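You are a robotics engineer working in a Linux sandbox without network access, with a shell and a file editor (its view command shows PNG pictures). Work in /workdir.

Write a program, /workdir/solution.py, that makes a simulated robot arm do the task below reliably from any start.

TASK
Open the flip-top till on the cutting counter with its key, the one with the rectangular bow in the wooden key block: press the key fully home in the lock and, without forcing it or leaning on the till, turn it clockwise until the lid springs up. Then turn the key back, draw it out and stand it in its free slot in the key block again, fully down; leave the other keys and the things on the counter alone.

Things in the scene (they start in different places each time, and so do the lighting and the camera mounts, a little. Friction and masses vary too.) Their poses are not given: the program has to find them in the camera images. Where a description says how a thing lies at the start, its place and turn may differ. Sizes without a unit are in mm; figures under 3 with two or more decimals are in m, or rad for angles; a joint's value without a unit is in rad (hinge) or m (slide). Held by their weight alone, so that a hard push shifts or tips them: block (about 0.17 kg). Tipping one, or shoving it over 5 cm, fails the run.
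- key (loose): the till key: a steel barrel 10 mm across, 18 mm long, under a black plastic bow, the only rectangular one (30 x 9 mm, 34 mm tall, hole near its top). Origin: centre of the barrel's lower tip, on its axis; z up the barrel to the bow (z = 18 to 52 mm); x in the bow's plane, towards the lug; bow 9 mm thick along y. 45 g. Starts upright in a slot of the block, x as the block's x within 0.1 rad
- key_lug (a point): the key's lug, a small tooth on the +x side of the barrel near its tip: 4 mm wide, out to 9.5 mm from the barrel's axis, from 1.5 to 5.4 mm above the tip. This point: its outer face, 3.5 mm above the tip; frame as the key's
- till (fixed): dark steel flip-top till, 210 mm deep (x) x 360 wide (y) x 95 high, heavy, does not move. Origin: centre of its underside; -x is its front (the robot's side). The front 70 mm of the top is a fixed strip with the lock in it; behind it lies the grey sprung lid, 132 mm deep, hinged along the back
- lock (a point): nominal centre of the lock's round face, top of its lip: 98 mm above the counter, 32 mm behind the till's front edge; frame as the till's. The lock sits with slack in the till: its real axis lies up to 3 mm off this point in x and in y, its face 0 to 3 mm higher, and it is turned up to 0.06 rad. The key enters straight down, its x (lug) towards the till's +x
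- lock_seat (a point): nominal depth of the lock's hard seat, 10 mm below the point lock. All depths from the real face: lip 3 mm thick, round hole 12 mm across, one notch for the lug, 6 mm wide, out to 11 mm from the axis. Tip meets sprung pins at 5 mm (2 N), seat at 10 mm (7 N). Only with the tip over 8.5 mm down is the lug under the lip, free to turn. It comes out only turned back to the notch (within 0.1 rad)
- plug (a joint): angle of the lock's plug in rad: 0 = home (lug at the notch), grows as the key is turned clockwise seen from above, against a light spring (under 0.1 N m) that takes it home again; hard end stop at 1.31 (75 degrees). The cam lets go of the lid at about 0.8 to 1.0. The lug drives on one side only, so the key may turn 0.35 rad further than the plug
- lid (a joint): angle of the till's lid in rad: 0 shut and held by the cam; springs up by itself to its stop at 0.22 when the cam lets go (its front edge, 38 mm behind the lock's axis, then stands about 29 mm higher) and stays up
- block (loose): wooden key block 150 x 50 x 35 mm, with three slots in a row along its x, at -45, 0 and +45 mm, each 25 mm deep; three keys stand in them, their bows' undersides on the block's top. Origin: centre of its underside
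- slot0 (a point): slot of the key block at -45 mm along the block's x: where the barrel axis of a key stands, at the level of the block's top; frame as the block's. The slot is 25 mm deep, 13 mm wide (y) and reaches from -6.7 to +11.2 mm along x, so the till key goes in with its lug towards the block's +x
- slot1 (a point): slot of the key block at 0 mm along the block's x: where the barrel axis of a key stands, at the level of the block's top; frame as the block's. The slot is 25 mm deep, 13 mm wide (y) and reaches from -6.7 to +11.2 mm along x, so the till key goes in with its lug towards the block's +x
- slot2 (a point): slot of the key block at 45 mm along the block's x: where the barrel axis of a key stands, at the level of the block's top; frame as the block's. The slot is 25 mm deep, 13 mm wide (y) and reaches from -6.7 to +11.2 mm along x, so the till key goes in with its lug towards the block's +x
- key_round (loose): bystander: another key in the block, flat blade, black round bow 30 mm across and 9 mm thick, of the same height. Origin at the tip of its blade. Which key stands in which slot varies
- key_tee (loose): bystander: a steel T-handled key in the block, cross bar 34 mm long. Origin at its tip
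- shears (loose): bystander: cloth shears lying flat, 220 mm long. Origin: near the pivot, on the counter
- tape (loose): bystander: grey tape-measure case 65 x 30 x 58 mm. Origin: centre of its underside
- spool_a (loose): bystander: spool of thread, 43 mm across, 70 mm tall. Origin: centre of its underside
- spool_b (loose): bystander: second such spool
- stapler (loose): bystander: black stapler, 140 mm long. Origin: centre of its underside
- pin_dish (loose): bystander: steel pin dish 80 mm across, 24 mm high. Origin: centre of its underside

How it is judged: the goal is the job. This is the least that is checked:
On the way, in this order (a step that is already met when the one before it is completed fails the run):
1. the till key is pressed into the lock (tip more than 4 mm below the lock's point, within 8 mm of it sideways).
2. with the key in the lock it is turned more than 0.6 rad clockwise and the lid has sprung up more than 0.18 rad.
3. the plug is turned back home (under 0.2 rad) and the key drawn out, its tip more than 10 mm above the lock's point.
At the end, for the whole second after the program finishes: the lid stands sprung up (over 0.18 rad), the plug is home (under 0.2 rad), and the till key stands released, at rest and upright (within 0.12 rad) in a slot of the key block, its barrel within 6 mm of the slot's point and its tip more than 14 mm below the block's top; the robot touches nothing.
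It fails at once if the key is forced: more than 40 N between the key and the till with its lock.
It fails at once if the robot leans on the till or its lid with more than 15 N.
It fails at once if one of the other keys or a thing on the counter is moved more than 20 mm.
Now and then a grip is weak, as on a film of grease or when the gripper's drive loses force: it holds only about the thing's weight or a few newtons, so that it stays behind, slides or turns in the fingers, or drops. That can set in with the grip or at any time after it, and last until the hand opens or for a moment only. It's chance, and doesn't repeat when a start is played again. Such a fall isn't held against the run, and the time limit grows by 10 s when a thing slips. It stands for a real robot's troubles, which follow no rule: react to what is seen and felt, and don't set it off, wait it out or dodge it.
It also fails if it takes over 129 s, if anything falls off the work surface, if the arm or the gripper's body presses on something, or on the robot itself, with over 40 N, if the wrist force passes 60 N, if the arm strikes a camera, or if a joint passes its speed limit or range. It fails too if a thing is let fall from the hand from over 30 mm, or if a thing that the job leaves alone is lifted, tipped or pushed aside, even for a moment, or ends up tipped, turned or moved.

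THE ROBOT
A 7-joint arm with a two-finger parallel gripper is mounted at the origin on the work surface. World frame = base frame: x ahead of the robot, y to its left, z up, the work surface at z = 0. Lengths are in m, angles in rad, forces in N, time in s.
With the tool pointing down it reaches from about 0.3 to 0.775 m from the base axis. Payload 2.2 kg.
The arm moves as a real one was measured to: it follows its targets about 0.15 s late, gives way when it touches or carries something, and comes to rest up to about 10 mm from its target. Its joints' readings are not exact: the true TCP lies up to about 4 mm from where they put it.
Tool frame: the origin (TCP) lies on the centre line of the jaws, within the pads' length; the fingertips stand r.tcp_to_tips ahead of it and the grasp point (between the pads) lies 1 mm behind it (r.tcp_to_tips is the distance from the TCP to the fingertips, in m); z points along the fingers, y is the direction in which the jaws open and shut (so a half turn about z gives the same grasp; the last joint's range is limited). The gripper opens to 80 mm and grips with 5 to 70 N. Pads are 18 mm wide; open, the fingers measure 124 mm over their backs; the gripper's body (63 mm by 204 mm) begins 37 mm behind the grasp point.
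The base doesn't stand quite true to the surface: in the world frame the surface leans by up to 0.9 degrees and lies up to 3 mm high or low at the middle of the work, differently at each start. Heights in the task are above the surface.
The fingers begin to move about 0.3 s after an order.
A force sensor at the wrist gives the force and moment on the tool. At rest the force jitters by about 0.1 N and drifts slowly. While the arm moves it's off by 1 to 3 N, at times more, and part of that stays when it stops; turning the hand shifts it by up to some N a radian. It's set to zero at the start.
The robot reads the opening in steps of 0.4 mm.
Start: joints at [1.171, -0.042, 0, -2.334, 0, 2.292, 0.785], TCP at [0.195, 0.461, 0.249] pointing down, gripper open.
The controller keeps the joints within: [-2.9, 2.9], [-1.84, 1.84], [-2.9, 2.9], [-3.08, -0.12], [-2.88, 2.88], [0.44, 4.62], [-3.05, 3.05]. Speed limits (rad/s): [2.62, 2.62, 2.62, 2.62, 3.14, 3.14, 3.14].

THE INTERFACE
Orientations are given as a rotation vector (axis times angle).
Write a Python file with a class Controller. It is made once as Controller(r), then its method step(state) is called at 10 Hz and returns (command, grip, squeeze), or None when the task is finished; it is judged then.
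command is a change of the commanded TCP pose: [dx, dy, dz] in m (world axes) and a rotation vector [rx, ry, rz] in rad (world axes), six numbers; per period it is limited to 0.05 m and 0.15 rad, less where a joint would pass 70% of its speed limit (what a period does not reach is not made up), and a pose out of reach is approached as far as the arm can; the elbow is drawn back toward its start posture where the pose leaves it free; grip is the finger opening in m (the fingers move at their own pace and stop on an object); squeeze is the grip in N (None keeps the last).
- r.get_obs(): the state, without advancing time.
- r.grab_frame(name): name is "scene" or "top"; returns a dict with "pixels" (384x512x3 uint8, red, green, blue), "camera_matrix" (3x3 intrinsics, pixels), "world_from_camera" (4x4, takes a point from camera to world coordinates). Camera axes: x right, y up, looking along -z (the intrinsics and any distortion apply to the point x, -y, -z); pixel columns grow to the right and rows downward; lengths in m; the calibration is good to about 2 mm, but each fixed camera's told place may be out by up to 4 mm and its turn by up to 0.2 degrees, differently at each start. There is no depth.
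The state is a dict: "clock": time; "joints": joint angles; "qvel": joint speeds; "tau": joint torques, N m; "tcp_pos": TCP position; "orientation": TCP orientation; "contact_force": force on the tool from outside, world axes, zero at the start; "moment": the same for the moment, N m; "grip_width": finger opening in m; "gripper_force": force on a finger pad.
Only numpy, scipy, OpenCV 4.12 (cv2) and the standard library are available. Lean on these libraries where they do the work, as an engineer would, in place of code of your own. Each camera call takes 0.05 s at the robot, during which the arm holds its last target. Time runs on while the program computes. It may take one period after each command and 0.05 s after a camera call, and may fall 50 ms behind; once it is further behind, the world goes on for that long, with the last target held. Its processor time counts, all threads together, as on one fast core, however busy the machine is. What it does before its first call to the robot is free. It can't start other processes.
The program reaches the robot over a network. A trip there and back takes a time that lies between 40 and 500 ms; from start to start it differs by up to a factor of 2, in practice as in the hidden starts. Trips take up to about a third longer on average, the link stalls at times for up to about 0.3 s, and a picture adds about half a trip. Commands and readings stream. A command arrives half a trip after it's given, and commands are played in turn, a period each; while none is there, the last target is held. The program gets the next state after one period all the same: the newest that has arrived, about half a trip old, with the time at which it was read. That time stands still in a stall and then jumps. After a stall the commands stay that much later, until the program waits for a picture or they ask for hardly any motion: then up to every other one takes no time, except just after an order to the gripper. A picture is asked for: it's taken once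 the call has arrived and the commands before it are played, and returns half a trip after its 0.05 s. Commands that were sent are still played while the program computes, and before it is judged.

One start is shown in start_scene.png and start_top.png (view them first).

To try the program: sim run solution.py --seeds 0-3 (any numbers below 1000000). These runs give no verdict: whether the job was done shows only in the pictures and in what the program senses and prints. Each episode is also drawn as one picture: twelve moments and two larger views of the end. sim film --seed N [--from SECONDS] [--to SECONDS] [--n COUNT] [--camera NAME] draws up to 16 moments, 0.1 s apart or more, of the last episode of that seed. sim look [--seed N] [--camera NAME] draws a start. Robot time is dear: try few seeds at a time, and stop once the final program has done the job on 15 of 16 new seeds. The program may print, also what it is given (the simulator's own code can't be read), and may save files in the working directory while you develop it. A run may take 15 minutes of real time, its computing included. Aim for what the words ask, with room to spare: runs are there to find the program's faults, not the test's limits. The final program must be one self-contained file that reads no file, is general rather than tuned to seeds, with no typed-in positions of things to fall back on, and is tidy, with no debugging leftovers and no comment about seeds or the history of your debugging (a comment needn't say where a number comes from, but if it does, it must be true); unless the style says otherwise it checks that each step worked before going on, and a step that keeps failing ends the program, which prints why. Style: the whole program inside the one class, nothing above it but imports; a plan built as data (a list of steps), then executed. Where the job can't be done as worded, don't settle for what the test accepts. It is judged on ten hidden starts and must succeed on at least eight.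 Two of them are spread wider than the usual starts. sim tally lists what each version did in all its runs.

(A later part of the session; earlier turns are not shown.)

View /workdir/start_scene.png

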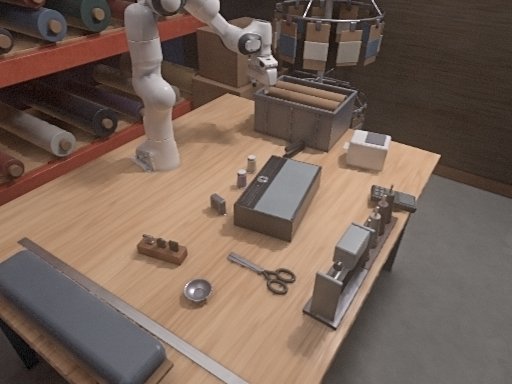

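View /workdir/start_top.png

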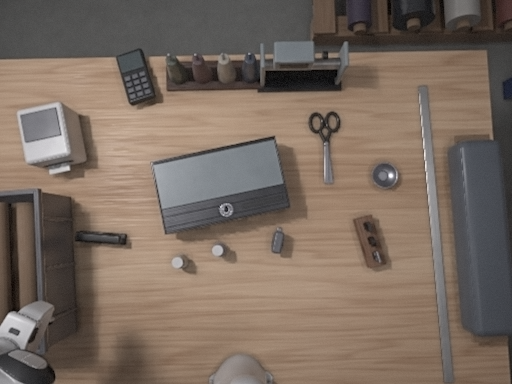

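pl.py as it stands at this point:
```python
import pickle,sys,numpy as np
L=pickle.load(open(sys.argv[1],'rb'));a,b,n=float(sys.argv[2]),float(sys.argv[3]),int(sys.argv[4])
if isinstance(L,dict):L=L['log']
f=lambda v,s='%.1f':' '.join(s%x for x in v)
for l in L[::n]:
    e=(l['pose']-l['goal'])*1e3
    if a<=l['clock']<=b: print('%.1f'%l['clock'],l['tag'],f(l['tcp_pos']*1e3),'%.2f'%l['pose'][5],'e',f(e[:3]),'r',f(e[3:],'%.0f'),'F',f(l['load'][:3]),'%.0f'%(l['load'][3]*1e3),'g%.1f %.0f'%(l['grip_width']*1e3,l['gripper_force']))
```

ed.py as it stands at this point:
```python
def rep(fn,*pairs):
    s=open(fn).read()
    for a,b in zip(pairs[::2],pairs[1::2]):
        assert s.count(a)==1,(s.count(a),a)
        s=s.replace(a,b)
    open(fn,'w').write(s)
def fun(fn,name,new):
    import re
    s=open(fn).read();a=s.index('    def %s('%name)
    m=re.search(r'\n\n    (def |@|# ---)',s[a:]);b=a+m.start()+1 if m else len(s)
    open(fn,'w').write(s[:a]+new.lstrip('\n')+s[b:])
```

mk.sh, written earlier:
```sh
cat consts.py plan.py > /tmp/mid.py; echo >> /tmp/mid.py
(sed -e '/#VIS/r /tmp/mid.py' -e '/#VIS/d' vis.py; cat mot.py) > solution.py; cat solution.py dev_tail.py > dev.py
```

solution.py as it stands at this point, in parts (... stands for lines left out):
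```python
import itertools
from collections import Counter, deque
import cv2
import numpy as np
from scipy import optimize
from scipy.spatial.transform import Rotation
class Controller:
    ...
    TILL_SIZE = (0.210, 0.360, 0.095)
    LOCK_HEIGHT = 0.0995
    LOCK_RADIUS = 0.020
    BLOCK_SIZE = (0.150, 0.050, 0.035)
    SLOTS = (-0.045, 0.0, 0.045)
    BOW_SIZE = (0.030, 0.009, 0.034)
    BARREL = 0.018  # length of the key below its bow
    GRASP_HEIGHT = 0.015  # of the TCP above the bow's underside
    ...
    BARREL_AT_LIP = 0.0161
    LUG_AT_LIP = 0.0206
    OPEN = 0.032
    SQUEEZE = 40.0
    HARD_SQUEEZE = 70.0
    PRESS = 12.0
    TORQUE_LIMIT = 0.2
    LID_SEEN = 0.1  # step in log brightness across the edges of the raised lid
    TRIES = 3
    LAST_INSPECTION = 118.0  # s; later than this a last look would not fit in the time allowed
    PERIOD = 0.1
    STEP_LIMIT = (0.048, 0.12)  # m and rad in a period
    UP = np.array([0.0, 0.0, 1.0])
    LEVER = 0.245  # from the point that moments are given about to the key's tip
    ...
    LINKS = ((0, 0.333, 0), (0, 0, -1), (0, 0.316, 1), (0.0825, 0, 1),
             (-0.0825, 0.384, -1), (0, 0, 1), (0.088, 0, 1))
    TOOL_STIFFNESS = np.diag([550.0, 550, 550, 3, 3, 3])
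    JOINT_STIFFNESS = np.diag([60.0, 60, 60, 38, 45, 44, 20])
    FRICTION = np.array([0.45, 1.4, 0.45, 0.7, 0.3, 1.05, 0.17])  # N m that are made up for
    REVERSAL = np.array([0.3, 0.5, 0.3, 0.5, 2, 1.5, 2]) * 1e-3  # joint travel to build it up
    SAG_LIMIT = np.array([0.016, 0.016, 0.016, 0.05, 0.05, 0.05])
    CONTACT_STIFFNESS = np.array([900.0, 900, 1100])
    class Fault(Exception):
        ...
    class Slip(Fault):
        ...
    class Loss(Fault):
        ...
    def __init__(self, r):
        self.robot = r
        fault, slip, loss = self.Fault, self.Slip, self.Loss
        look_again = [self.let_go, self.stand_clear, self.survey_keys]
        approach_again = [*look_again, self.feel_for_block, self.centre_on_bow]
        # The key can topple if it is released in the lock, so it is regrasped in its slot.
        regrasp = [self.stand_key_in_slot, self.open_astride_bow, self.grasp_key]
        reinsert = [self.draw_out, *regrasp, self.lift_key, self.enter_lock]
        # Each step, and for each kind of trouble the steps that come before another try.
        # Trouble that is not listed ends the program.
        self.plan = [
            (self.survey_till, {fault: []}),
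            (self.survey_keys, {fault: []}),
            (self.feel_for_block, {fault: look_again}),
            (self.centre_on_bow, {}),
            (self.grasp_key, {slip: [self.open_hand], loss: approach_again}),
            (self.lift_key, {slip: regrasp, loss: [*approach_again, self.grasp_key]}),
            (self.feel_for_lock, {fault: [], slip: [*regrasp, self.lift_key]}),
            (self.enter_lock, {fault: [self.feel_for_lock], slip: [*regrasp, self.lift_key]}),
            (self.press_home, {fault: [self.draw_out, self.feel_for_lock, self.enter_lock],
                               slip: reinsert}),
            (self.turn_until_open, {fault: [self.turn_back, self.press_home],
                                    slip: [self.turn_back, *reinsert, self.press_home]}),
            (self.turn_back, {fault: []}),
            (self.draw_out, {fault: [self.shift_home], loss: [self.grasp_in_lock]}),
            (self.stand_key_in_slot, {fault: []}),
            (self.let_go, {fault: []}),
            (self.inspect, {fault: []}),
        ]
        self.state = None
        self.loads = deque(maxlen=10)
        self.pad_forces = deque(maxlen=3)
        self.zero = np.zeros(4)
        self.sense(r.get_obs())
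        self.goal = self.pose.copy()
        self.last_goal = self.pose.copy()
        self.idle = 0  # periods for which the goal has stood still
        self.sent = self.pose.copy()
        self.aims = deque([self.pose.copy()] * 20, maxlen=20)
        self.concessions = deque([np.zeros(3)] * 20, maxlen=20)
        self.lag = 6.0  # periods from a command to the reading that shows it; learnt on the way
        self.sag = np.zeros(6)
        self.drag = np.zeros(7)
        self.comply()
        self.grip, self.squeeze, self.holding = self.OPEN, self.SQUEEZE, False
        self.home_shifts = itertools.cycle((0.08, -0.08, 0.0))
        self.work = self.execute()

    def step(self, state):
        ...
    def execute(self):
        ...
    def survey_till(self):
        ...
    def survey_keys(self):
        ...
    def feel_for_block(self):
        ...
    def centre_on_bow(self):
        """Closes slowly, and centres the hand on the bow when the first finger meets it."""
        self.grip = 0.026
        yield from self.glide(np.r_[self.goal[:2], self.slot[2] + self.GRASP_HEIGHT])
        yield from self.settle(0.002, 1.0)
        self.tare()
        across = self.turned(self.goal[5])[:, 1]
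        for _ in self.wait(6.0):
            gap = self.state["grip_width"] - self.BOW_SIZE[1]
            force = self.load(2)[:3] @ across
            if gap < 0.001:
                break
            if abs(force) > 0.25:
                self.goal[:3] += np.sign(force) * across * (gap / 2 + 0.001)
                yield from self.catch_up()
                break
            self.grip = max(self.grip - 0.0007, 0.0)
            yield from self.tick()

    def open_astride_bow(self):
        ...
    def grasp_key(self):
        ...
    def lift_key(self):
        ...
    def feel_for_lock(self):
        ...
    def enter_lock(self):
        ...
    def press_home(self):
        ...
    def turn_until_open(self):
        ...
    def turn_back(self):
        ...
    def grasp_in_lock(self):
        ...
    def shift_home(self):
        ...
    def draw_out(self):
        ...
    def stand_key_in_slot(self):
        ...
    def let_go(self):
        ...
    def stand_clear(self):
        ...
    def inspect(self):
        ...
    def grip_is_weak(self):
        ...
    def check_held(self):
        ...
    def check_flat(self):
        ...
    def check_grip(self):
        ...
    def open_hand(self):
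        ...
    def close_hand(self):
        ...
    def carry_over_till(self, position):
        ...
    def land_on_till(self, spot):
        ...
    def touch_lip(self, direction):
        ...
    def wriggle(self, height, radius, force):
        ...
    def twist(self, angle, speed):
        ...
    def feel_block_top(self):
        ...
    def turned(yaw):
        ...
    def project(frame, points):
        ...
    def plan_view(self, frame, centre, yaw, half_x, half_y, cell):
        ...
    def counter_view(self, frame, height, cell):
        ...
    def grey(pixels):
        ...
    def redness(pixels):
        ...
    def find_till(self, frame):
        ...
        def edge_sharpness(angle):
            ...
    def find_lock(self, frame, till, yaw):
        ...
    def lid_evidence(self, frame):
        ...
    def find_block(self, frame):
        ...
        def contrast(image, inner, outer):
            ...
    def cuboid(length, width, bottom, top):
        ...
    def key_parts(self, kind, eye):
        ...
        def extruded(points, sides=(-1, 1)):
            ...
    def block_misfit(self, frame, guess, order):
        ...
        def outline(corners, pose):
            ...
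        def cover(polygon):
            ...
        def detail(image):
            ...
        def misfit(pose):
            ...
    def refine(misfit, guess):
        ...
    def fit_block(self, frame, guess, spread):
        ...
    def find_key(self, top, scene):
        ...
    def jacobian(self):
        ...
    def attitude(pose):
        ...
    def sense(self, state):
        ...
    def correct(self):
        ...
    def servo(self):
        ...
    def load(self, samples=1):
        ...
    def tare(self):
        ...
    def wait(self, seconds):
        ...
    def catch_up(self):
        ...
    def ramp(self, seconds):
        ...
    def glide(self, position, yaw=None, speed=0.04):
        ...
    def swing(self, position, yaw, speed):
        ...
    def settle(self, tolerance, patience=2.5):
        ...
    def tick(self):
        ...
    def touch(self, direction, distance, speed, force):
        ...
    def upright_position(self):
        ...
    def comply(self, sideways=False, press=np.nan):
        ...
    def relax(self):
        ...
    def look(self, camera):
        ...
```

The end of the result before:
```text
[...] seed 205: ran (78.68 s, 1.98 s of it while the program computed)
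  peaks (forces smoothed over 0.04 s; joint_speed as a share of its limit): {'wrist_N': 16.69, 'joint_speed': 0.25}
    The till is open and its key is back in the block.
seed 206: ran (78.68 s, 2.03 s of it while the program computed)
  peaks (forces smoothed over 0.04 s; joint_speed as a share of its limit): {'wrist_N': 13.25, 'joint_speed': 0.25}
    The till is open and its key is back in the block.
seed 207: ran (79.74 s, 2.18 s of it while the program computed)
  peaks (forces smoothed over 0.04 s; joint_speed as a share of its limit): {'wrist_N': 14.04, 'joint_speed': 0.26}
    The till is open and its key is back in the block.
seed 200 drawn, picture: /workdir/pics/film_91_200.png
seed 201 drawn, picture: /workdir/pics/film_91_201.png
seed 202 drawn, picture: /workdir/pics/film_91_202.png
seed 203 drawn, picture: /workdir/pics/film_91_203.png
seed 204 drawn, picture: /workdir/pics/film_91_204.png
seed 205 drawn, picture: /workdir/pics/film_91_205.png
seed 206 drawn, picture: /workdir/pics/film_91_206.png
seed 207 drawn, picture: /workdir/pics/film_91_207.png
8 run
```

```bash
cd /workdir; sim run solution.py --seeds 208-215 | grep -v "printed:\|drawn"; sim tally | tail -2; python3 - <<'E'
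import cv2,glob,numpy as np
o=[]
for s in range(200,216):
    im=cv2.imread(sorted(glob.glob('pics/film_*_%d.png'%s))[-1])[815:1035,730:1030];im=cv2.resize(im,None,fx=1.6,fy=1.6,interpolation=cv2.INTER_CUBIC);cv2.putText(im,str(s),(5,22),0,.8,(0,255,255),2);o.append(im)
cv2.imwrite('pics/ends.png',np.vstack([np.hstack(o[i:i+4]) for i in range(0,16,4)]))
E
```

View /workdir/pics/ends.png

```text
seed 208: ran (81.84 s, 1.93 s of it while the program computed)
  peaks (forces smoothed over 0.04 s; joint_speed as a share of its limit): {'wrist_N': 13.0, 'joint_speed': 0.26}
    15.3 s, grasp_key: the grip has lost force
    The till is open and its key is back in the block.
seed 209: ran (74.92 s, 1.82 s of it while the program computed)
  peaks (forces smoothed over 0.04 s; joint_speed as a share of its limit): {'wrist_N': 15.31, 'joint_speed': 0.29}
    The till is open and its key is back in the block.
seed 210: ran (82.85 s, 2.09 s of it while the program computed)
  peaks (forces smoothed over 0.04 s; joint_speed as a share of its limit): {'wrist_N': 14.38, 'joint_speed': 0.26}
    The till is open and its key is back in the block.
seed 211: ran (76.23 s, 2.08 s of it while the program computed)
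  peaks (forces smoothed over 0.04 s; joint_speed as a share of its limit): {'wrist_N': 14.19, 'joint_speed': 0.25}
    The till is open and its key is back in the block.
seed 212: ran (84.77 s, 2.18 s of it while the program computed)
  peaks (forces smoothed over 0.04 s; joint_speed as a share of its limit): {'wrist_N': 14.56, 'joint_speed': 0.26}
    The till is open and its key is back in the block.
seed 213: ran (78.32 s, 2.13 s of it while the program computed)
  peaks (forces smoothed over 0.04 s; joint_speed as a share of its limit): {'wrist_N': 13.42, 'joint_speed': 0.26}
    The till is open and its key is back in the block.
seed 214: ran (77.48 s, 2.0 s of it while the program computed)
  peaks (forces smoothed over 0.04 s; joint_speed as a share of its limit): {'wrist_N': 12.95, 'joint_speed': 0.26}
    The till is open and its key is back in the block.
seed 215: ran (75.54 s, 2.27 s of it while the program computed)
  peaks (forces smoothed over 0.04 s; joint_speed as a share of its limit): {'wrist_N': 12.78, 'joint_speed': 0.25}
    The till is open and its key is back in the block.
8 run
version 19, t3.py: 1 runs, on seeds 104; peak wrist force 13 N, highest fall 0 mm, largest shift of a thing to be left alone 1 mm
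version 20, solution.py as it stands: 16 runs, on seeds 200-215; peak wrist force 17 N, highest fall 0 mm, largest shift of a thing to be left alone 14 mm
```

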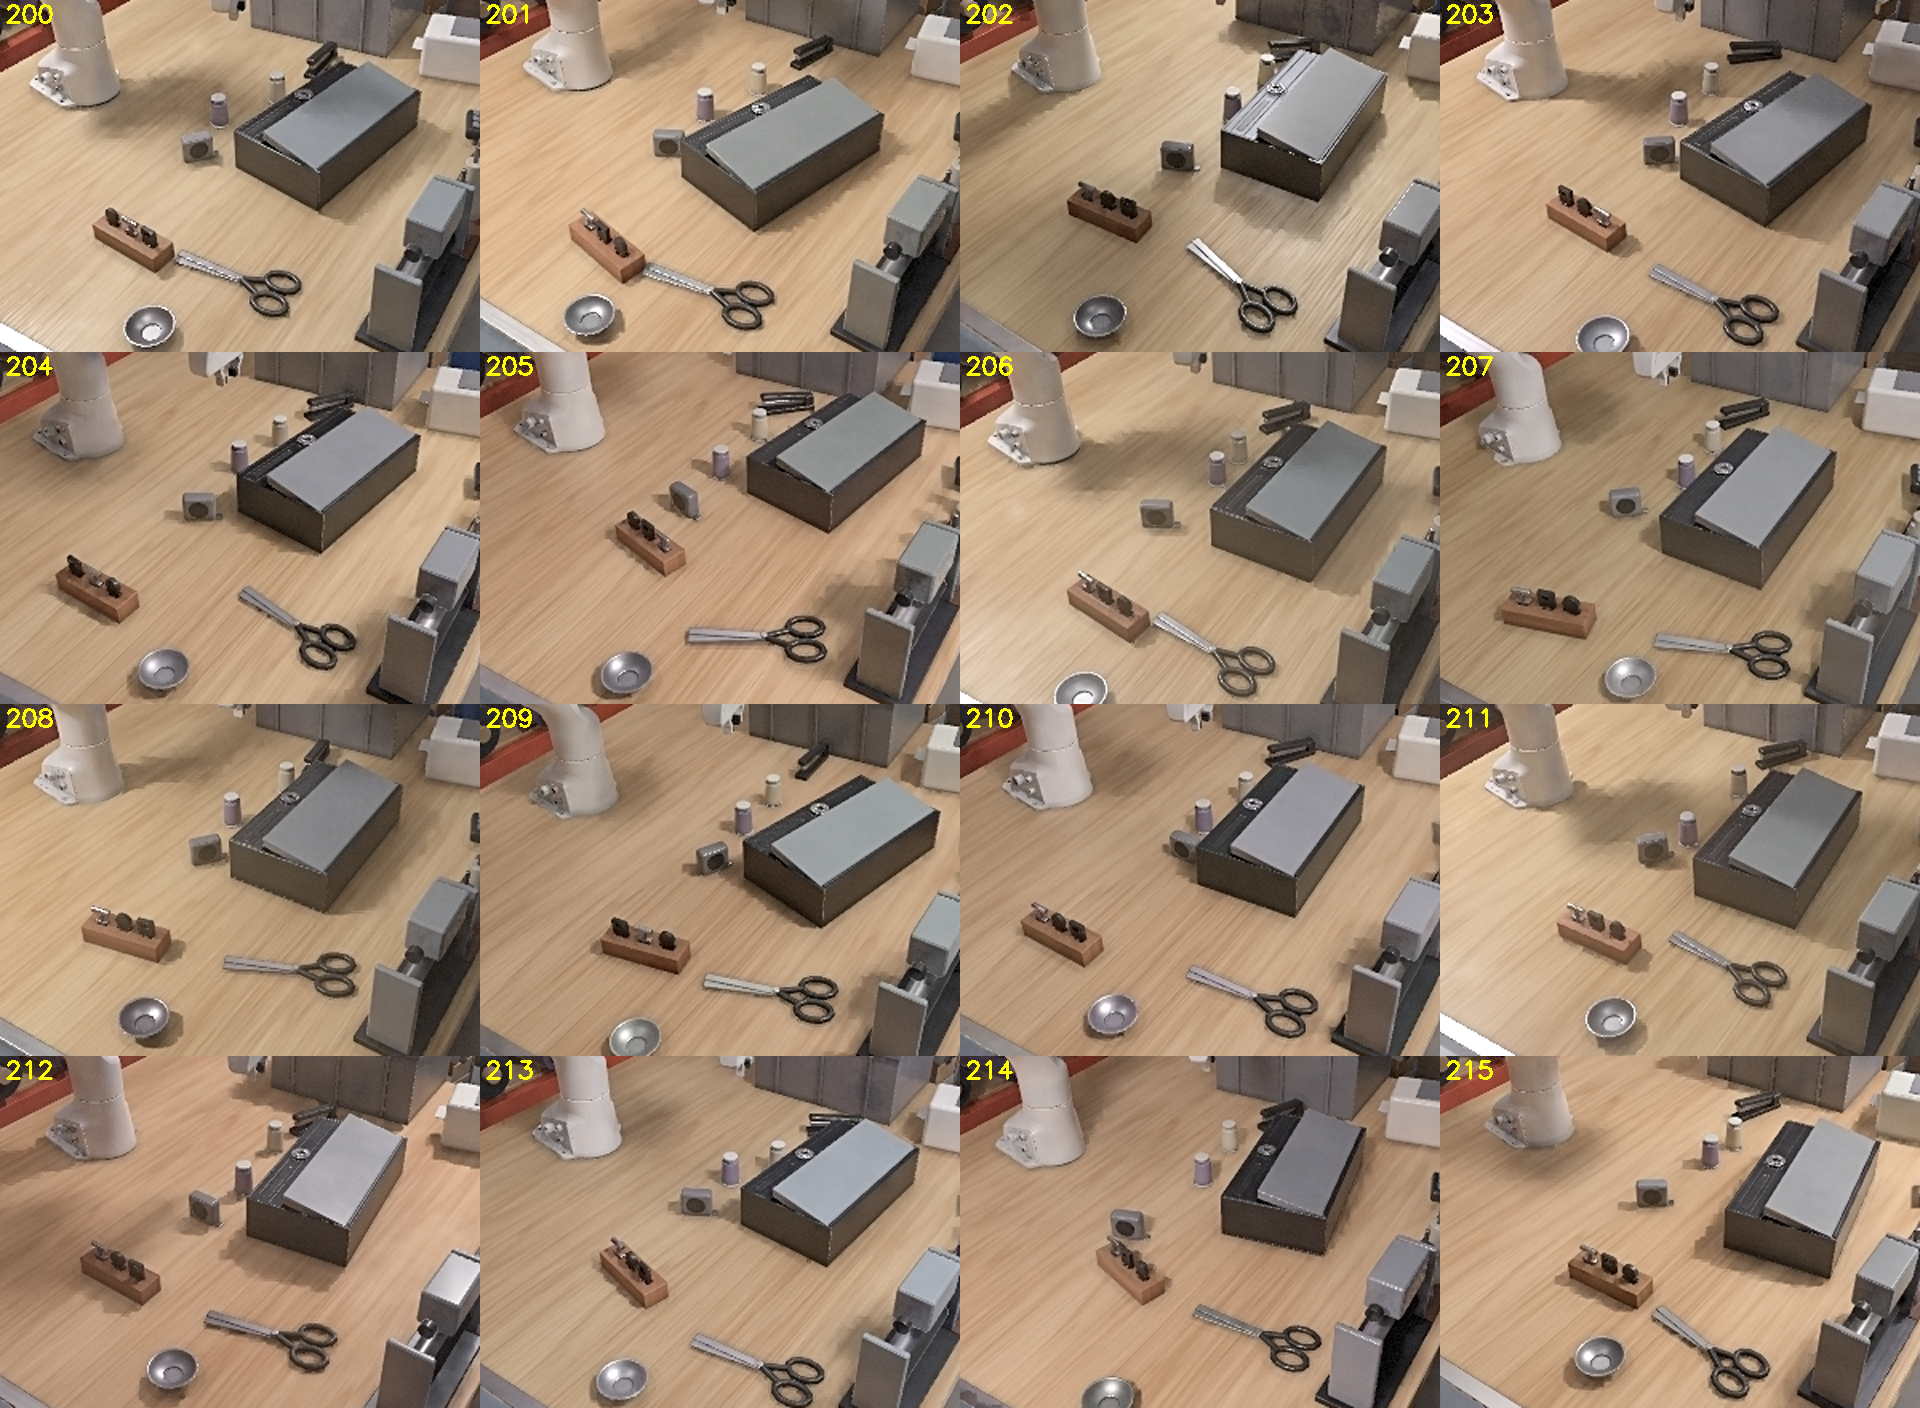

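```bash
cd /workdir; python3 - <<'E'
import cv2,glob,numpy as np
o=[]
for s in range(200,216):
    im=cv2.imread(sorted(glob.glob('pics/film_*_%d.png'%s))[-1]).astype(int);d=np.uint8((128+2*(im[450:675,900:1200]-im[:225,:300])).clip(0,255))[70:190,50:210]
    d=cv2.resize(d,None,fx=2.5,fy=2.5);cv2.putText(d,str(s),(5,22),0,.8,(0,255,255),2);o.append(d)
cv2.imwrite('pics/ends.png',np.vstack([np.hstack(o[i:i+4]) for i in range(0,16,4)]))
E
```

View /workdir/pics/ends.png

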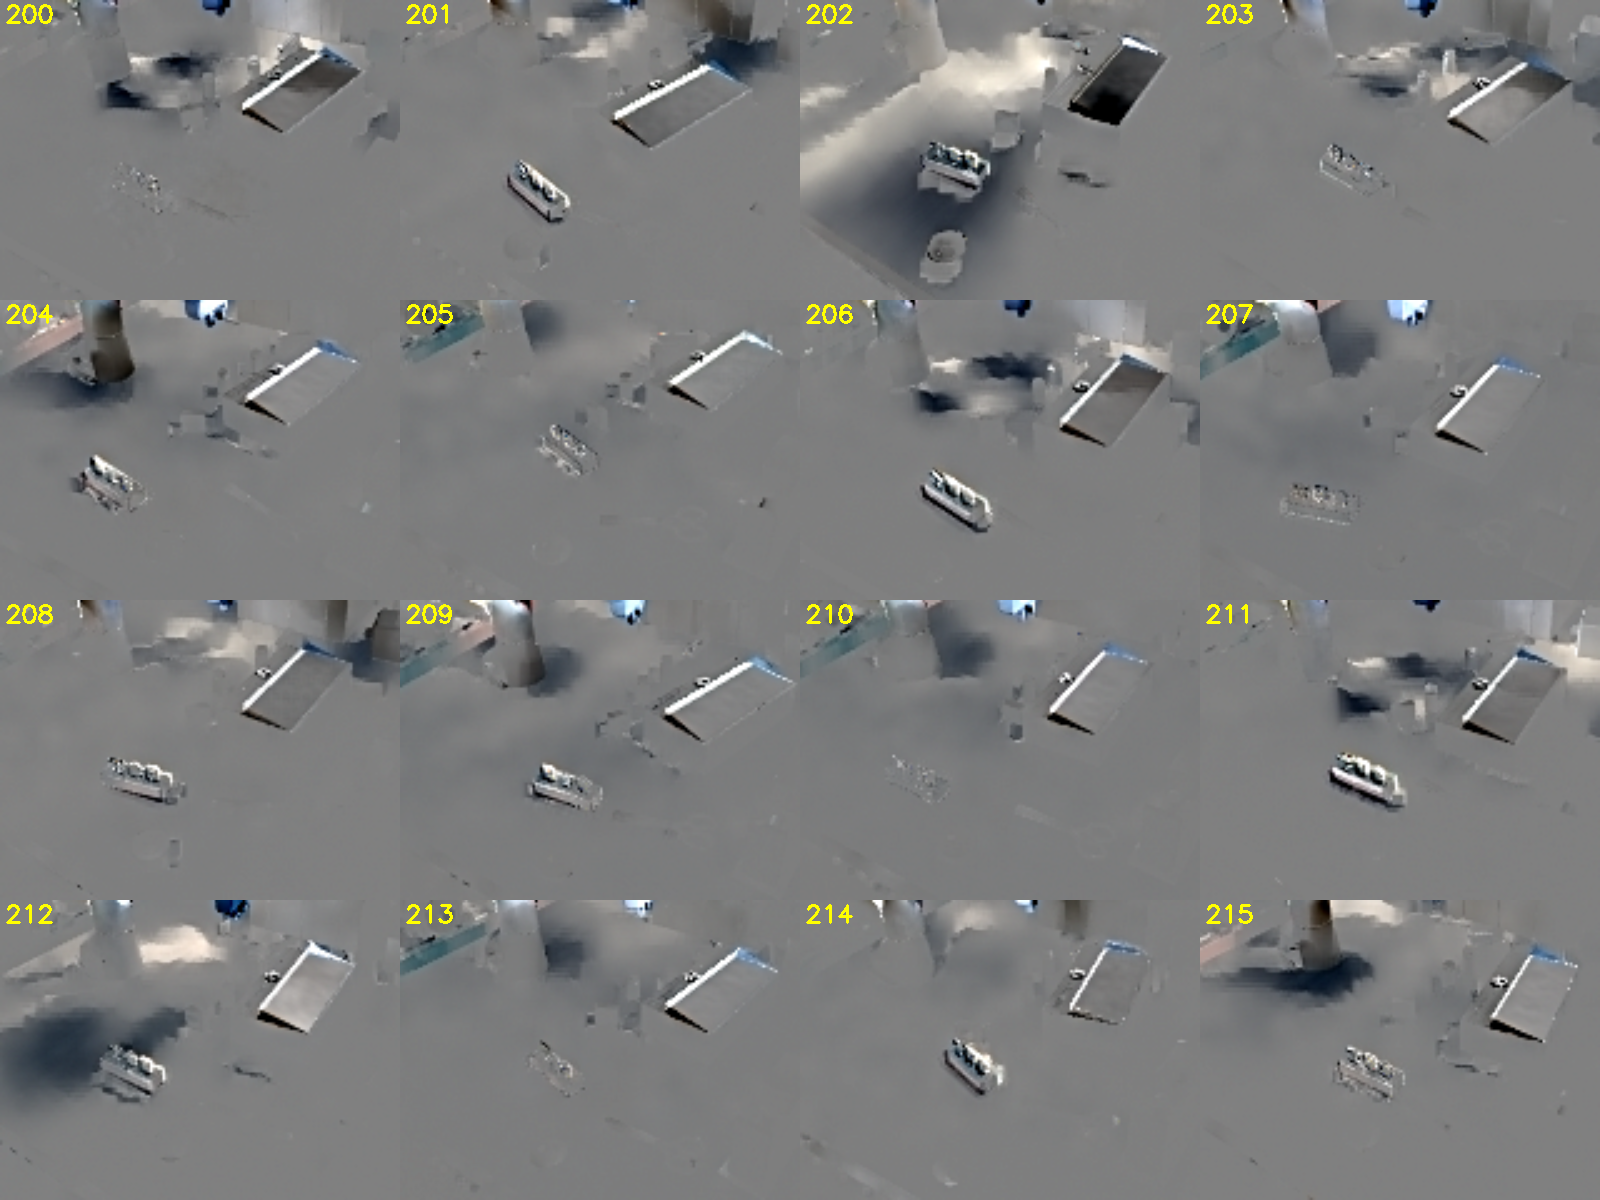

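```bash
cd /workdir; sim run dev.py --seeds 211 | tee /tmp/o; id=$(awk '/ id /{print $2}' /tmp/o); python3 pl.py logs/r$id.pkl 9 20 3; python3 pl.py logs/r$id.pkl 60 72 3
```

```text
seed 211: ran (78.17 s, 1.68 s of it while the program computed)
  peaks (forces smoothed over 0.04 s; joint_speed as a share of its limit): {'wrist_N': 14.81, 'joint_speed': 0.26}
  printed:
    id 8732
    The till is open and its key is back in the block.
    survey_@0 survey_@0 feel_fo@1 centre_@13 grasp_k@14 lift_ke@16 feel_fo@18 enter_l@36 press_h@43 turn_un@45 turn_ba@51 draw_ou@55 stand_k@59 let_go@70 inspect@71 end@75
    key 447.6 -317.0 0.035; lid 0.01; lid 0.40; lid 0.43; key 448.9 -330.4 0.030
    lag 5.8 hole-cam [6.3 2.9] off 0.2 seat -5.9 level 129.4
seed 211 drawn, picture: /workdir/pics/film_100_211.png
1 run
9.2 feel_fo 448.2 -316.3 86.1 0.05 e 0.7 0.6 23.9 r 5 -4 14 F 0.0 -0.0 0.1 1 g32.1 0
9.4 feel_fo 446.6 -315.8 78.4 0.05 e -0.9 1.2 22.4 r 7 1 12 F -0.0 -0.0 0.3 1 g32.1 0
9.8 feel_fo 446.1 -315.6 68.2 0.04 e -1.4 1.4 12.2 r 7 3 7 F 0.0 -0.0 0.3 -0 g32.1 0
10.1 feel_fo 446.0 -315.9 57.8 0.04 e -1.5 1.0 1.8 r 4 4 2 F 0.1 -0.0 0.2 -0 g32.1 0
10.4 feel_fo 447.4 -317.0 55.4 0.03 e -0.2 -0.0 1.0 r 0 3 -2 F 0.1 -0.0 0.2 4 g32.1 0
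10.7 feel_fo 447.7 -317.2 55.5 0.03 e 0.1 -0.2 3.5 r -0 2 -3 F 0.0 -0.0 0.2 -1 g32.1 0
11.0 feel_fo 447.8 -317.3 55.4 0.03 e 0.3 -0.3 5.8 r 0 1 -3 F 0.0 -0.0 0.2 2 g32.1 0
11.3 feel_fo 447.6 -317.2 53.4 0.04 e 0.0 -0.2 6.2 r 1 1 1 F 0.0 0.0 0.0 5 g32.1 0
11.6 feel_fo 447.4 -317.0 51.0 0.04 e -0.2 -0.0 6.2 r 1 0 3 F -0.0 0.0 0.1 5 g32.1 0
11.9 feel_fo 447.1 -316.8 48.6 0.04 e -0.4 0.1 6.2 r 1 0 3 F 0.0 -0.0 0.2 3 g32.1 0
12.2 feel_fo 447.2 -316.8 46.5 0.04 e -0.4 0.2 6.5 r 0 0 1 F 0.0 0.0 -0.1 2 g32.1 0
12.5 feel_fo 447.2 -316.8 43.8 0.03 e -0.3 0.1 6.2 r -0 0 -2 F 0.0 0.0 0.3 4 g32.1 0
12.8 centre_ 447.4 -316.9 42.6 0.03 e -0.2 0.1 -3.5 r 0 0 -1 F -1.1 1.0 3.0 32 g32.1 1
13.1 centre_ 447.4 -316.9 42.6 0.04 e -0.2 0.1 -7.1 r 1 0 1 F -0.9 1.1 4.6 22 g32.1 2
13.4 centre_ 447.4 -316.9 42.5 0.04 e -0.2 0.1 -7.1 r 1 -0 2 F -1.7 1.9 7.0 25 g32.1 3
13.7 centre_ 450.1 -318.7 48.9 0.04 e 2.1 10.9 -0.7 r -8 -8 1 F 0.8 -0.8 -3.1 -9 g27.2 0
14.0 centre_ 450.2 -318.7 49.8 0.04 e 2.2 10.8 0.2 r -8 -7 1 F 0.7 -0.7 -3.4 -11 g26.1 0
14.3 grasp_k 449.3 -322.7 50.5 0.03 e 1.3 6.9 0.9 r -9 -6 -4 F 0.7 -0.5 -3.1 -9 g26.1 0
14.6 grasp_k 449.1 -330.3 51.0 0.02 e 1.1 -0.7 1.3 r -6 -3 -13 F 0.6 -0.5 -2.9 -7 g26.1 0
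14.9 grasp_k 449.4 -329.7 49.7 0.03 e 1.4 -0.2 0.0 r -5 -2 -10 F 0.5 -0.3 -3.0 -12 g26.1 0
15.2 grasp_k 449.7 -329.2 49.6 0.03 e 1.7 0.3 0.0 r -4 -2 -9 F 0.6 0.3 -2.3 -8 g20.4 1
15.5 grasp_k 449.5 -329.3 49.6 0.03 e 1.5 0.2 -0.1 r -3 -2 -10 F 1.0 -0.4 -2.7 -11 g8.7 40
15.8 lift_ke 449.4 -329.5 49.5 0.02 e 1.4 0.1 -0.5 r -1 -3 -11 F 0.8 -0.3 -1.8 -10 g8.7 40
16.1 lift_ke 449.4 -329.5 49.5 0.03 e 1.4 0.0 -6.7 r -1 -3 -10 F 0.9 -0.0 -2.2 -13 g8.7 40
16.4 lift_ke 449.4 -329.5 49.5 0.03 e 1.4 0.0 -17.6 r -2 -2 -6 F 0.9 0.1 -2.7 -10 g8.7 40
16.7 lift_ke 449.3 -330.1 51.2 0.03 e 1.3 -0.6 -26.9 r -4 -1 -2 F 0.7 -0.2 -4.6 -11 g8.7 40
17.0 lift_ke 450.3 -331.0 63.1 0.04 e 2.3 -1.5 -21.1 r -4 -0 1 F 0.8 -0.2 -3.7 -4 g8.7 40
17.3 lift_ke 449.8 -332.1 74.9 0.04 e 1.8 -2.6 -9.7 r -4 -1 0 F 0.8 -0.8 -4.0 -19 g8.7 40
17.6 lift_ke 449.0 -331.3 82.0 0.04 e 1.0 -1.7 -2.6 r -2 -0 0 F 0.8 -0.8 -4.4 -4 g8.7 40
17.9 feel_fo 447.9 -330.1 82.7 0.04 e -0.1 -0.6 -11.3 r -1 1 1 F 0.8 -0.8 -3.8 -14 g8.7 40
18.2 feel_fo 447.9 -329.3 82.5 0.04 e -0.1 0.2 -49.3 r -0 1 2 F 0.8 -0.8 -3.8 -15 g8.7 40
18.5 feel_fo 448.5 -329.7 86.1 0.04 e 0.5 -0.2 -76.5 r -1 -1 2 F 0.7 -0.8 -4.2 -12 g8.7 40
18.8 feel_fo 450.6 -330.6 116.9 0.04 e -3.0 -9.2 -47.9 r -2 -5 1 F 0.8 -0.8 -3.6 -8 g8.7 40
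19.1 feel_fo 449.4 -329.4 159.9 0.04 e -29.5 -49.6 -3.8 r 1 -7 -4 F 0.7 -0.8 -3.5 -15 g8.7 40
19.4 feel_fo 450.0 -324.4 165.4 0.04 e -61.6 -115.5 3.2 r 6 -4 -5 F 0.6 -1.1 -3.9 -10 g8.7 40
19.7 feel_fo 469.7 -291.6 163.8 0.06 e -66.5 -167.7 3.4 r 14 -3 -1 F 0.7 -1.1 -6.3 -12 g8.7 40
20.0 feel_fo 501.6 -228.5 162.5 0.07 e -44.7 -181.5 3.8 r 14 2 3 F 0.8 -1.0 -3.1 -18 g8.7 40
60.1 stand_k 541.9 -108.7 162.7 0.05 e 61.3 172.1 6.3 r -4 4 7 F 0.1 0.1 1.9 6 g8.7 40
60.4 stand_k 516.9 -193.9 162.5 0.04 e 61.8 127.6 7.3 r 0 4 3 F 0.1 0.1 -1.1 4 g8.7 40
60.7 stand_k 489.4 -253.8 162.2 0.03 e 39.9 75.7 9.1 r 2 5 -1 F -0.1 -0.2 0.1 -6 g8.7 40
61.0 stand_k 456.2 -309.1 160.8 0.03 e 6.8 20.5 32.0 r 6 4 -4 F -0.2 -0.3 0.3 2 g8.7 40
61.3 stand_k 444.1 -326.5 158.8 0.03 e -5.4 3.0 59.8 r 6 4 -2 F -0.1 -0.2 1.0 2 g8.7 40
61.6 stand_k 445.6 -324.5 137.4 0.04 e -3.9 5.0 45.9 r 5 11 4 F 0.0 0.0 -0.1 -2 g8.7 40
61.9 stand_k 444.7 -325.3 105.9 0.04 e -4.8 4.2 14.4 r 2 15 4 F 0.0 0.0 -0.5 3 g8.7 40
62.2 stand_k 444.8 -325.2 89.1 0.04 e -4.7 4.3 -2.4 r 1 12 3 F -0.1 0.1 0.1 3 g8.7 40
62.5 stand_k 445.9 -325.6 89.7 0.04 e -3.6 3.9 -1.8 r 3 8 2 F 0.0 0.1 0.5 2 g8.7 40
62.8 stand_k 447.1 -326.0 90.4 0.04 e -2.4 3.5 -1.2 r 5 4 1 F -0.1 0.1 0.3 -2 g8.7 40
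63.1 stand_k 449.9 -328.3 91.8 0.03 e 0.4 1.2 4.4 r 4 -3 -1 F -0.1 -0.0 -0.3 2 g8.7 40
63.4 stand_k 450.8 -328.9 91.4 0.03 e 1.3 0.6 8.0 r 6 -5 -2 F -0.1 -0.0 0.1 1 g8.7 40
63.7 stand_k 450.2 -328.2 88.7 0.03 e 0.7 1.3 9.4 r 10 -3 -2 F -0.1 -0.0 0.1 3 g8.7 40
64.0 stand_k 450.1 -328.1 84.5 0.03 e 0.6 1.4 9.2 r 10 -2 -1 F -0.0 -0.0 0.5 5 g8.7 40
64.3 stand_k 449.7 -328.3 81.2 0.04 e 0.2 1.2 8.7 r 7 0 4 F -0.0 -0.0 0.1 6 g8.7 40
64.6 stand_k 449.6 -329.0 76.6 0.04 e 0.1 0.5 4.1 r 4 1 9 F -0.0 0.0 0.3 3 g8.7 40
64.9 stand_k 449.5 -329.4 72.5 0.04 e -0.0 0.1 -0.1 r 2 1 9 F 0.0 -0.0 -0.4 3 g8.7 40
65.2 stand_k 449.7 -329.5 72.3 0.04 e 0.2 -0.0 0.6 r 2 -1 5 F -0.0 -0.0 -0.1 1 g8.7 40
65.5 stand_k 449.7 -329.6 72.3 0.04 e 0.2 -0.1 3.0 r 3 -2 1 F -0.1 0.0 0.0 7 g8.7 40
65.8 stand_k 449.7 -329.6 72.3 0.04 e 0.2 -0.1 5.4 r 1 -1 2 F -0.0 -0.0 0.4 6 g8.7 40
66.1 stand_k 449.4 -329.4 70.0 0.04 e -0.1 0.1 5.5 r 0 1 3 F -0.0 0.0 0.0 0 g8.7 40
66.4 stand_k 449.4 -329.4 67.9 0.04 e -0.1 0.1 5.8 r -0 1 3 F -0.0 0.0 -0.1 6 g8.7 40
66.7 stand_k 449.3 -329.4 65.9 0.04 e -0.2 0.1 6.1 r 0 1 1 F -0.0 0.0 -0.1 9 g8.7 40
67.0 stand_k 449.3 -329.6 63.0 0.03 e -0.2 -0.1 5.6 r 1 -1 -2 F -0.1 0.0 -0.3 6 g8.7 40
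67.3 stand_k 449.3 -329.6 60.6 0.03 e -0.2 -0.1 5.6 r 2 -1 -3 F -0.1 -0.0 0.3 1 g8.7 40
67.6 stand_k 449.5 -329.4 58.2 0.03 e -0.0 0.1 5.7 r 2 -2 -3 F -0.0 0.0 0.3 -4 g8.7 40
67.9 stand_k 449.6 -329.3 55.8 0.04 e 0.1 0.2 5.7 r 1 -1 0 F -0.1 -0.0 -0.2 -1 g8.7 40
68.2 stand_k 449.5 -329.3 53.5 0.04 e 0.0 0.2 5.8 r -1 1 3 F -0.0 0.0 0.2 0 g8.7 40
68.5 stand_k 449.5 -329.5 51.0 0.04 e -0.0 0.0 5.7 r -1 1 4 F -0.0 0.0 -0.1 -4 g8.7 40
68.8 stand_k 449.6 -329.8 49.5 0.04 e 0.0 0.0 -0.0 r -1 0 0 F -0.3 0.3 2.0 2 g8.7 40
69.1 stand_k 449.6 -329.9 49.5 0.03 e 0.1 -0.1 -0.1 r -0 -1 -4 F -0.7 0.7 4.1 14 g8.7 40
69.4 stand_k 449.8 -330.1 49.6 0.03 e 0.2 -0.3 0.1 r 0 -2 -5 F -0.0 0.0 -0.1 3 g8.7 40
69.7 let_go 449.7 -330.2 49.6 0.03 e 0.1 -0.4 0.1 r 0 -2 -5 F -0.1 0.0 0.0 5 g8.7 40
70.0 let_go 450.0 -330.3 49.8 0.03 e 0.4 -0.5 0.3 r -1 -2 -2 F -0.0 0.0 -0.0 2 g8.7 40
70.3 let_go 450.4 -330.3 50.0 0.04 e 0.8 -0.5 0.5 r -3 -1 2 F -0.0 0.0 0.4 1 g14.4 0
70.6 let_go 450.4 -330.3 50.0 0.04 e 0.8 -0.5 -3.3 r -3 -1 3 F -0.1 0.0 0.3 3 g31.8 0
70.9 let_go 450.3 -330.5 50.0 0.04 e 0.7 -0.7 -19.5 r -3 -2 3 F -0.1 0.0 0.4 3 g32.1 0
71.2 let_go 450.3 -330.8 50.4 0.04 e 0.7 -1.0 -35.3 r -3 -3 2 F -0.1 0.1 0.1 6 g32.1 0
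71.5 inspect 452.5 -332.3 60.3 0.04 e 3.0 -2.5 -33.4 r -6 -8 2 F -0.1 0.1 0.1 -3 g32.1 0
71.8 inspect 453.8 -332.7 82.1 0.04 e 4.3 -2.9 -62.7 r -4 -8 2 F -0.1 0.1 -0.1 -4 g32.1 0
```

```bash
cd /workdir; python3 - <<'E'
from ed import *
rep('plan.py','''        yield from self.settle(0.002, 1.0)
        self.tare()
''','''        clear = self.slot[2] + self.robot.tcp_to_tips + 0.002
        for _ in self.wait(3.0):
            if self.pose[2] > clear:
                break
            yield from self.tick()
        else:
            raise self.Fault("the fingertips have not lifted off the block")
        for _ in self.wait(0.5):
            yield from self.tick()
        yield from self.settle(0.002, 1.0)
        self.tare()
''','(gap / 2 + 0.001)','min(gap / 2 + 0.001, 0.007)','(self.centre_on_bow, {})','(self.centre_on_bow, {fault: []})')
E
sh mk.sh; md5sum solution.py; sim run solution.py --seeds 300-303 | grep -v "printed:\|drawn"; sim tally | tail -1
```

```text
undefined set() unused set()
dac18c528241a7a4558297be29ebe417  solution.py
seed 300: ran (75.52 s, 1.98 s of it while the program computed)
  peaks (forces smoothed over 0.04 s; joint_speed as a share of its limit): {'wrist_N': 13.57, 'joint_speed': 0.25}
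    The till is open and its key is back in the block.
seed 301: ran (115.33 s, 2.01 s of it while the program computed)
  peaks (forces smoothed over 0.04 s; joint_speed as a share of its limit): {'wrist_N': 13.83, 'joint_speed': 0.25}
    20.3 s, lift_key: the grip has lost force
    38.4 s, feel_for_lock: the grip has lost force
    The till is open and its key is back in the block.
seed 302: ran (81.57 s, 1.84 s of it while the program computed)
  peaks (forces smoothed over 0.04 s; joint_speed as a share of its limit): {'wrist_N': 13.62, 'joint_speed': 0.25}
    The till is open and its key is back in the block.
seed 303: ran (83.28 s, 2.41 s of it while the program computed)
  peaks (forces smoothed over 0.04 s; joint_speed as a share of its limit): {'wrist_N': 14.12, 'joint_speed': 0.28}
    The till is open and its key is back in the block.
4 run
version 22, solution.py as it stands: 4 runs, on seeds 300-303; peak wrist force 14 N, highest fall 0 mm, largest shift of a thing to be left alone 1 mm
```

```bash
cd /workdir; sim run solution.py --seeds 304-315 | grep -v "printed:\|drawn"; sim tally | tail -1; md5sum solution.py; python3 - <<'E'
import cv2,glob,numpy as np
o=[]
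for s in range(300,316):
    im=cv2.imread(sorted(glob.glob('pics/film_*_%d.png'%s))[-1])[815:1035,730:1030];im=cv2.resize(im,None,fx=1.6,fy=1.6,interpolation=cv2.INTER_CUBIC);cv2.putText(im,str(s),(5,22),0,.8,(0,255,255),2);o.append(im)
cv2.imwrite('pics/ends.png',np.vstack([np.hstack(o[i:i+4]) for i in range(0,16,4)]))
E
grep -n "#" solution.py | grep -v -- "-----"; grep -n "^[^ ]" solution.py; grep -nc "open(\|pickle\|seed" solution.py
```

View /workdir/pics/ends.png

```text
seed 304: ran (90.16 s, 2.17 s of it while the program computed)
  peaks (forces smoothed over 0.04 s; joint_speed as a share of its limit): {'wrist_N': 13.67, 'joint_speed': 0.25}
    18.8 s, grasp_key: the grip has lost force
    The till is open and its key is back in the block.
seed 305: ran (75.78 s, 2.26 s of it while the program computed)
  peaks (forces smoothed over 0.04 s; joint_speed as a share of its limit): {'wrist_N': 13.01, 'joint_speed': 0.26}
    The till is open and its key is back in the block.
seed 306: ran (75.73 s, 2.41 s of it while the program computed)
  peaks (forces smoothed over 0.04 s; joint_speed as a share of its limit): {'wrist_N': 13.33, 'joint_speed': 0.26}
    The till is open and its key is back in the block.
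seed 307: ran (78.87 s, 2.16 s of it while the program computed)
  peaks (forces smoothed over 0.04 s; joint_speed as a share of its limit): {'wrist_N': 12.96, 'joint_speed': 0.26}
    The till is open and its key is back in the block.
seed 308: ran (82.18 s, 2.08 s of it while the program computed)
  peaks (forces smoothed over 0.04 s; joint_speed as a share of its limit): {'wrist_N': 13.4, 'joint_speed': 0.26}
    The till is open and its key is back in the block.
seed 309: ran (76.49 s, 1.94 s of it while the program computed)
  peaks (forces smoothed over 0.04 s; joint_speed as a share of its limit): {'wrist_N': 12.92, 'joint_speed': 0.25}
    The till is open and its key is back in the block.
seed 310: ran (84.44 s, 2.28 s of it while the program computed)
  peaks (forces smoothed over 0.04 s; joint_speed as a share of its limit): {'wrist_N': 13.47, 'joint_speed': 0.26}
    The till is open and its key is back in the block.
seed 311: ran (70.48 s, 2.04 s of it while the program computed)
  peaks (forces smoothed over 0.04 s; joint_speed as a share of its limit): {'wrist_N': 14.76, 'joint_speed': 0.26}
    The till is open and its key is back in the block.
seed 312: ran (81.78 s, 2.01 s of it while the program computed)
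  peaks (forces smoothed over 0.04 s; joint_speed as a share of its limit): {'wrist_N': 13.36, 'joint_speed': 0.29}
    The till is open and its key is back in the block.
seed 313: ran (84.4 s, 1.95 s of it while the program computed)
  peaks (forces smoothed over 0.04 s; joint_speed as a share of its limit): {'wrist_N': 13.82, 'joint_speed': 0.26}
    19.9 s, grasp_key: the grip has lost force
    The till is open and its key is back in the block.
seed 314: ran (93.47 s, 1.92 s of it while the program computed)
  peaks (forces smoothed over 0.04 s; joint_speed as a share of its limit): {'wrist_N': 14.69, 'joint_speed': 0.26}
    17.3 s, grasp_key: the grip has lost force
    22.1 s, lift_key: the grip has lost force
    The till is open and its key is back in the block.
seed 315: ran (76.6 s, 1.77 s of it while the program computed)
  peaks (forces smoothed over 0.04 s; joint_speed as a share of its limit): {'wrist_N': 14.84, 'joint_speed': 0.25}
    The till is open and its key is back in the block.
12 run
version 22, solution.py as it stands: 16 runs, on seeds 300-315; peak wrist force 15 N, highest fall 0 mm, largest shift of a thing to be left alone 3 mm
dac18c528241a7a4558297be29ebe417  solution.py
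23:    BARREL = 0.018  # length of the key below its bow
24:    GRASP_HEIGHT = 0.015  # of the TCP above the bow's underside
25:    # From the lock's axis to the key's when the barrel, or the lug, touches the lip's outside.
33:    LID_SEEN = 0.1  # step in log brightness across the edges of the raised lid
35:    LAST_INSPECTION = 118.0  # s; later than this a last look would not fit in the time allowed
38:    STEP_LIMIT = (0.048, 0.12)  # m and rad in a period
40:    LEVER = 0.245  # from the point that moments are given about to the key's tip
41:    # Modified Denavit-Hartenberg table: a, d, twist in quarter turns.
46:    FRICTION = np.array([0.45, 1.4, 0.45, 0.7, 0.3, 1.05, 0.17])  # N m that are made up for
47:    REVERSAL = np.array([0.3, 0.5, 0.3, 0.5, 2, 1.5, 2]) * 1e-3  # joint travel to build it up
65:        # The key can topple if it is released in the lock, so it is regrasped in its slot.
68:        # Each step, and for each kind of trouble the steps that come before another try.
69:        # Trouble that is not listed ends the program.
96:        self.idle = 0  # periods for which the goal has stood still
100:        self.lag = 6.0  # periods from a command to the reading that shows it; learnt on the way
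224:        # The slant of the force hints at how far ahead of the axis the key has met the lip.
274:        # After the first stage a further turn costs little, so only clear evidence counts.
329:        # The key may have slid in the fingers: where in doubt, feel how high the top is.
470:                # The fingers slide down the bow: stop pressing, the lip keeps the key in.
790:        # Sideways forces are taken from the moment, which is far steadier than the force.
809:        # What an uncertain lag could explain is not counted as an error.
835:        # While the elbow drifts back to its posture, the joints that carry it do not stick.
1:import itertools
2:from collections import Counter, deque
4:import cv2
5:import numpy as np
6:from scipy import optimize
7:from scipy.spatial.transform import Rotation
10:class Controller:
1
```

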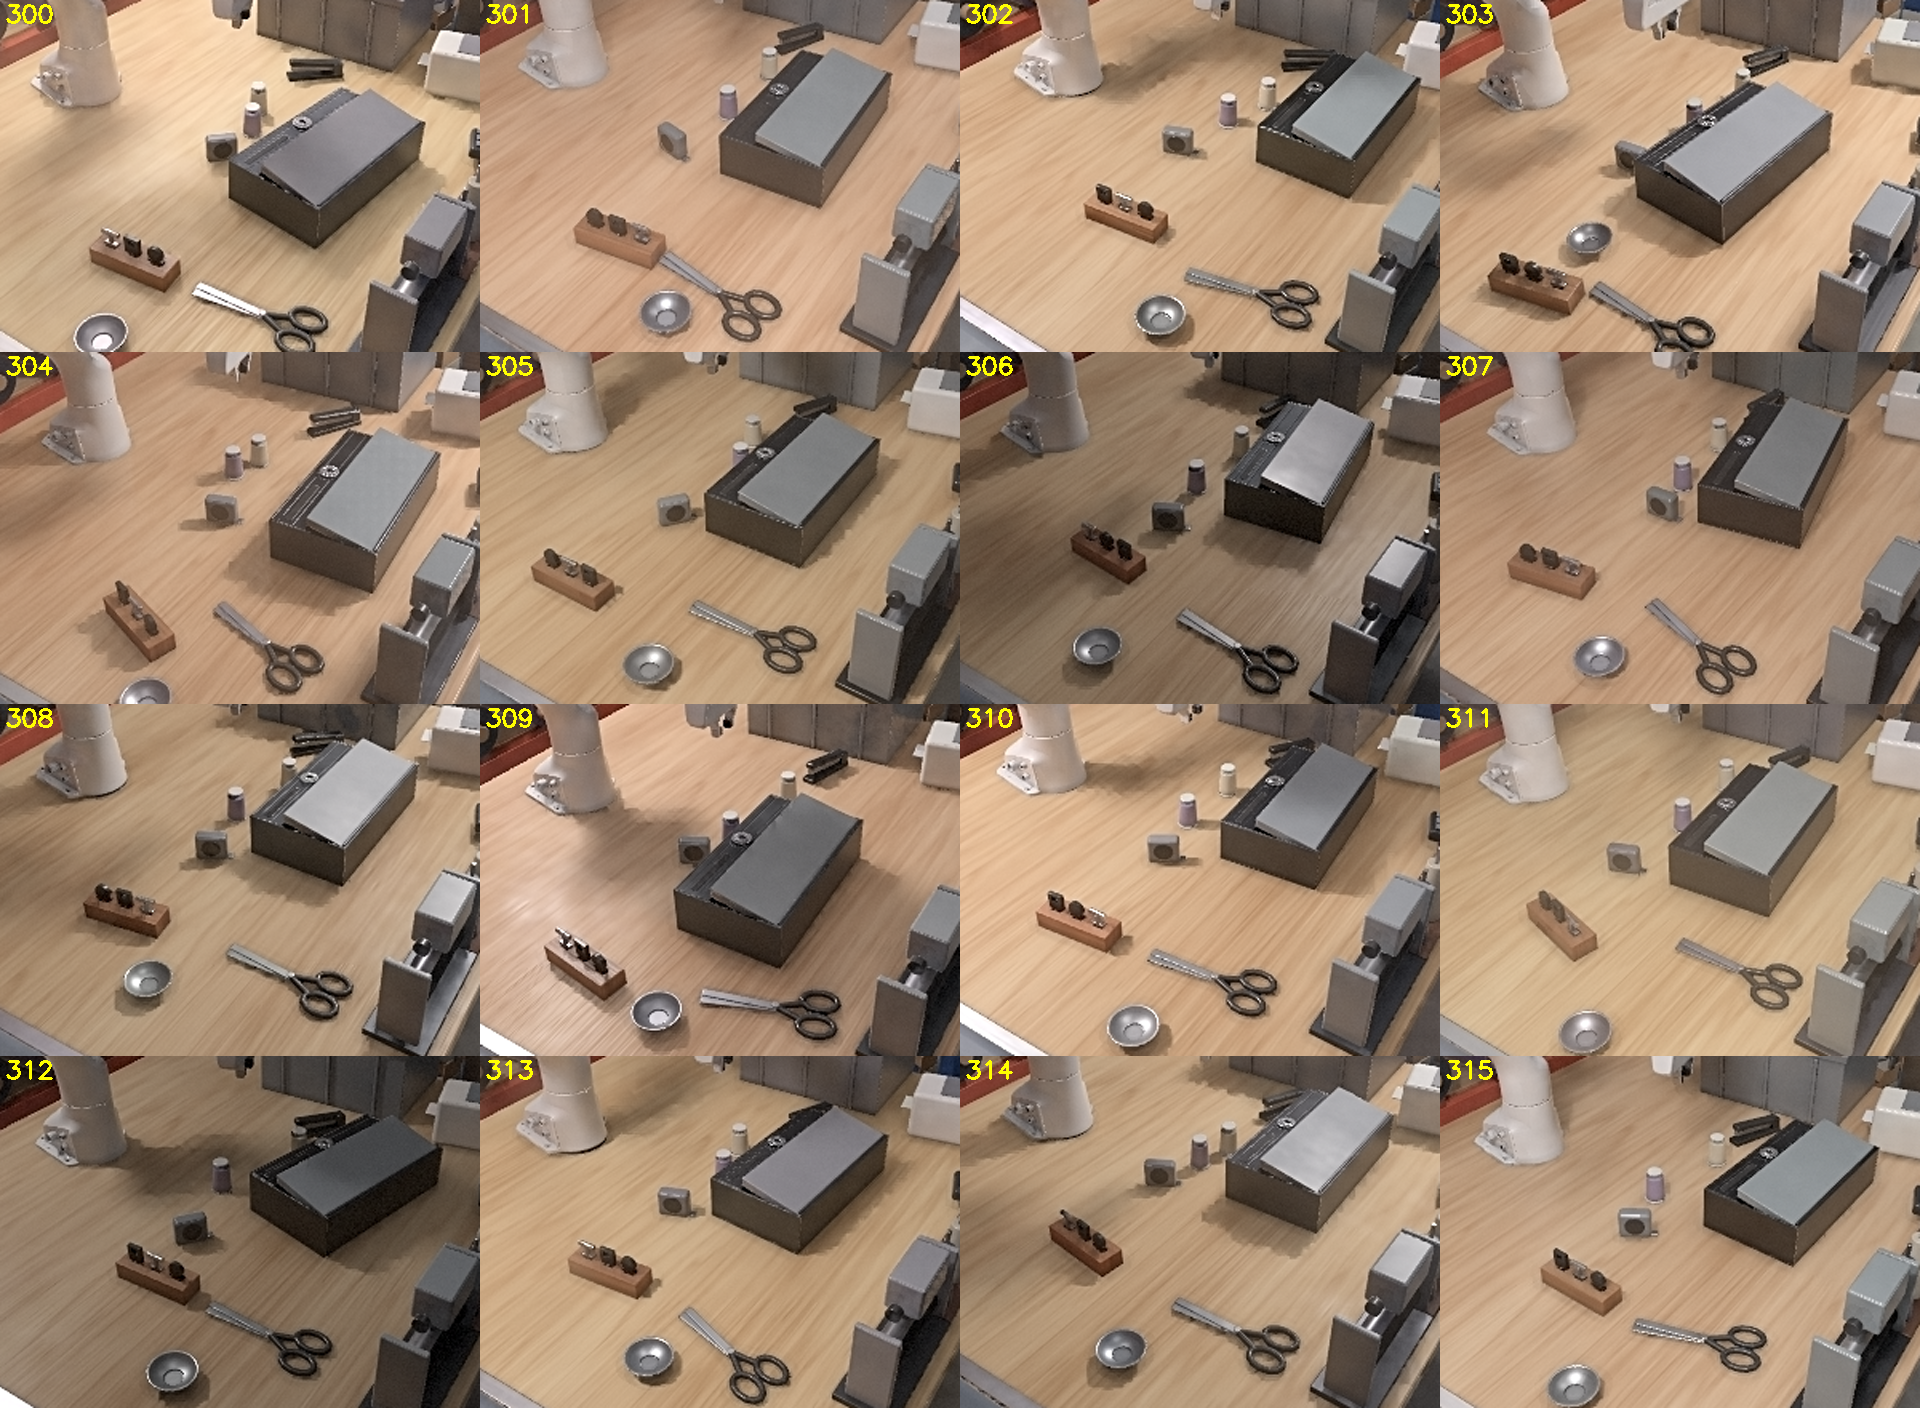

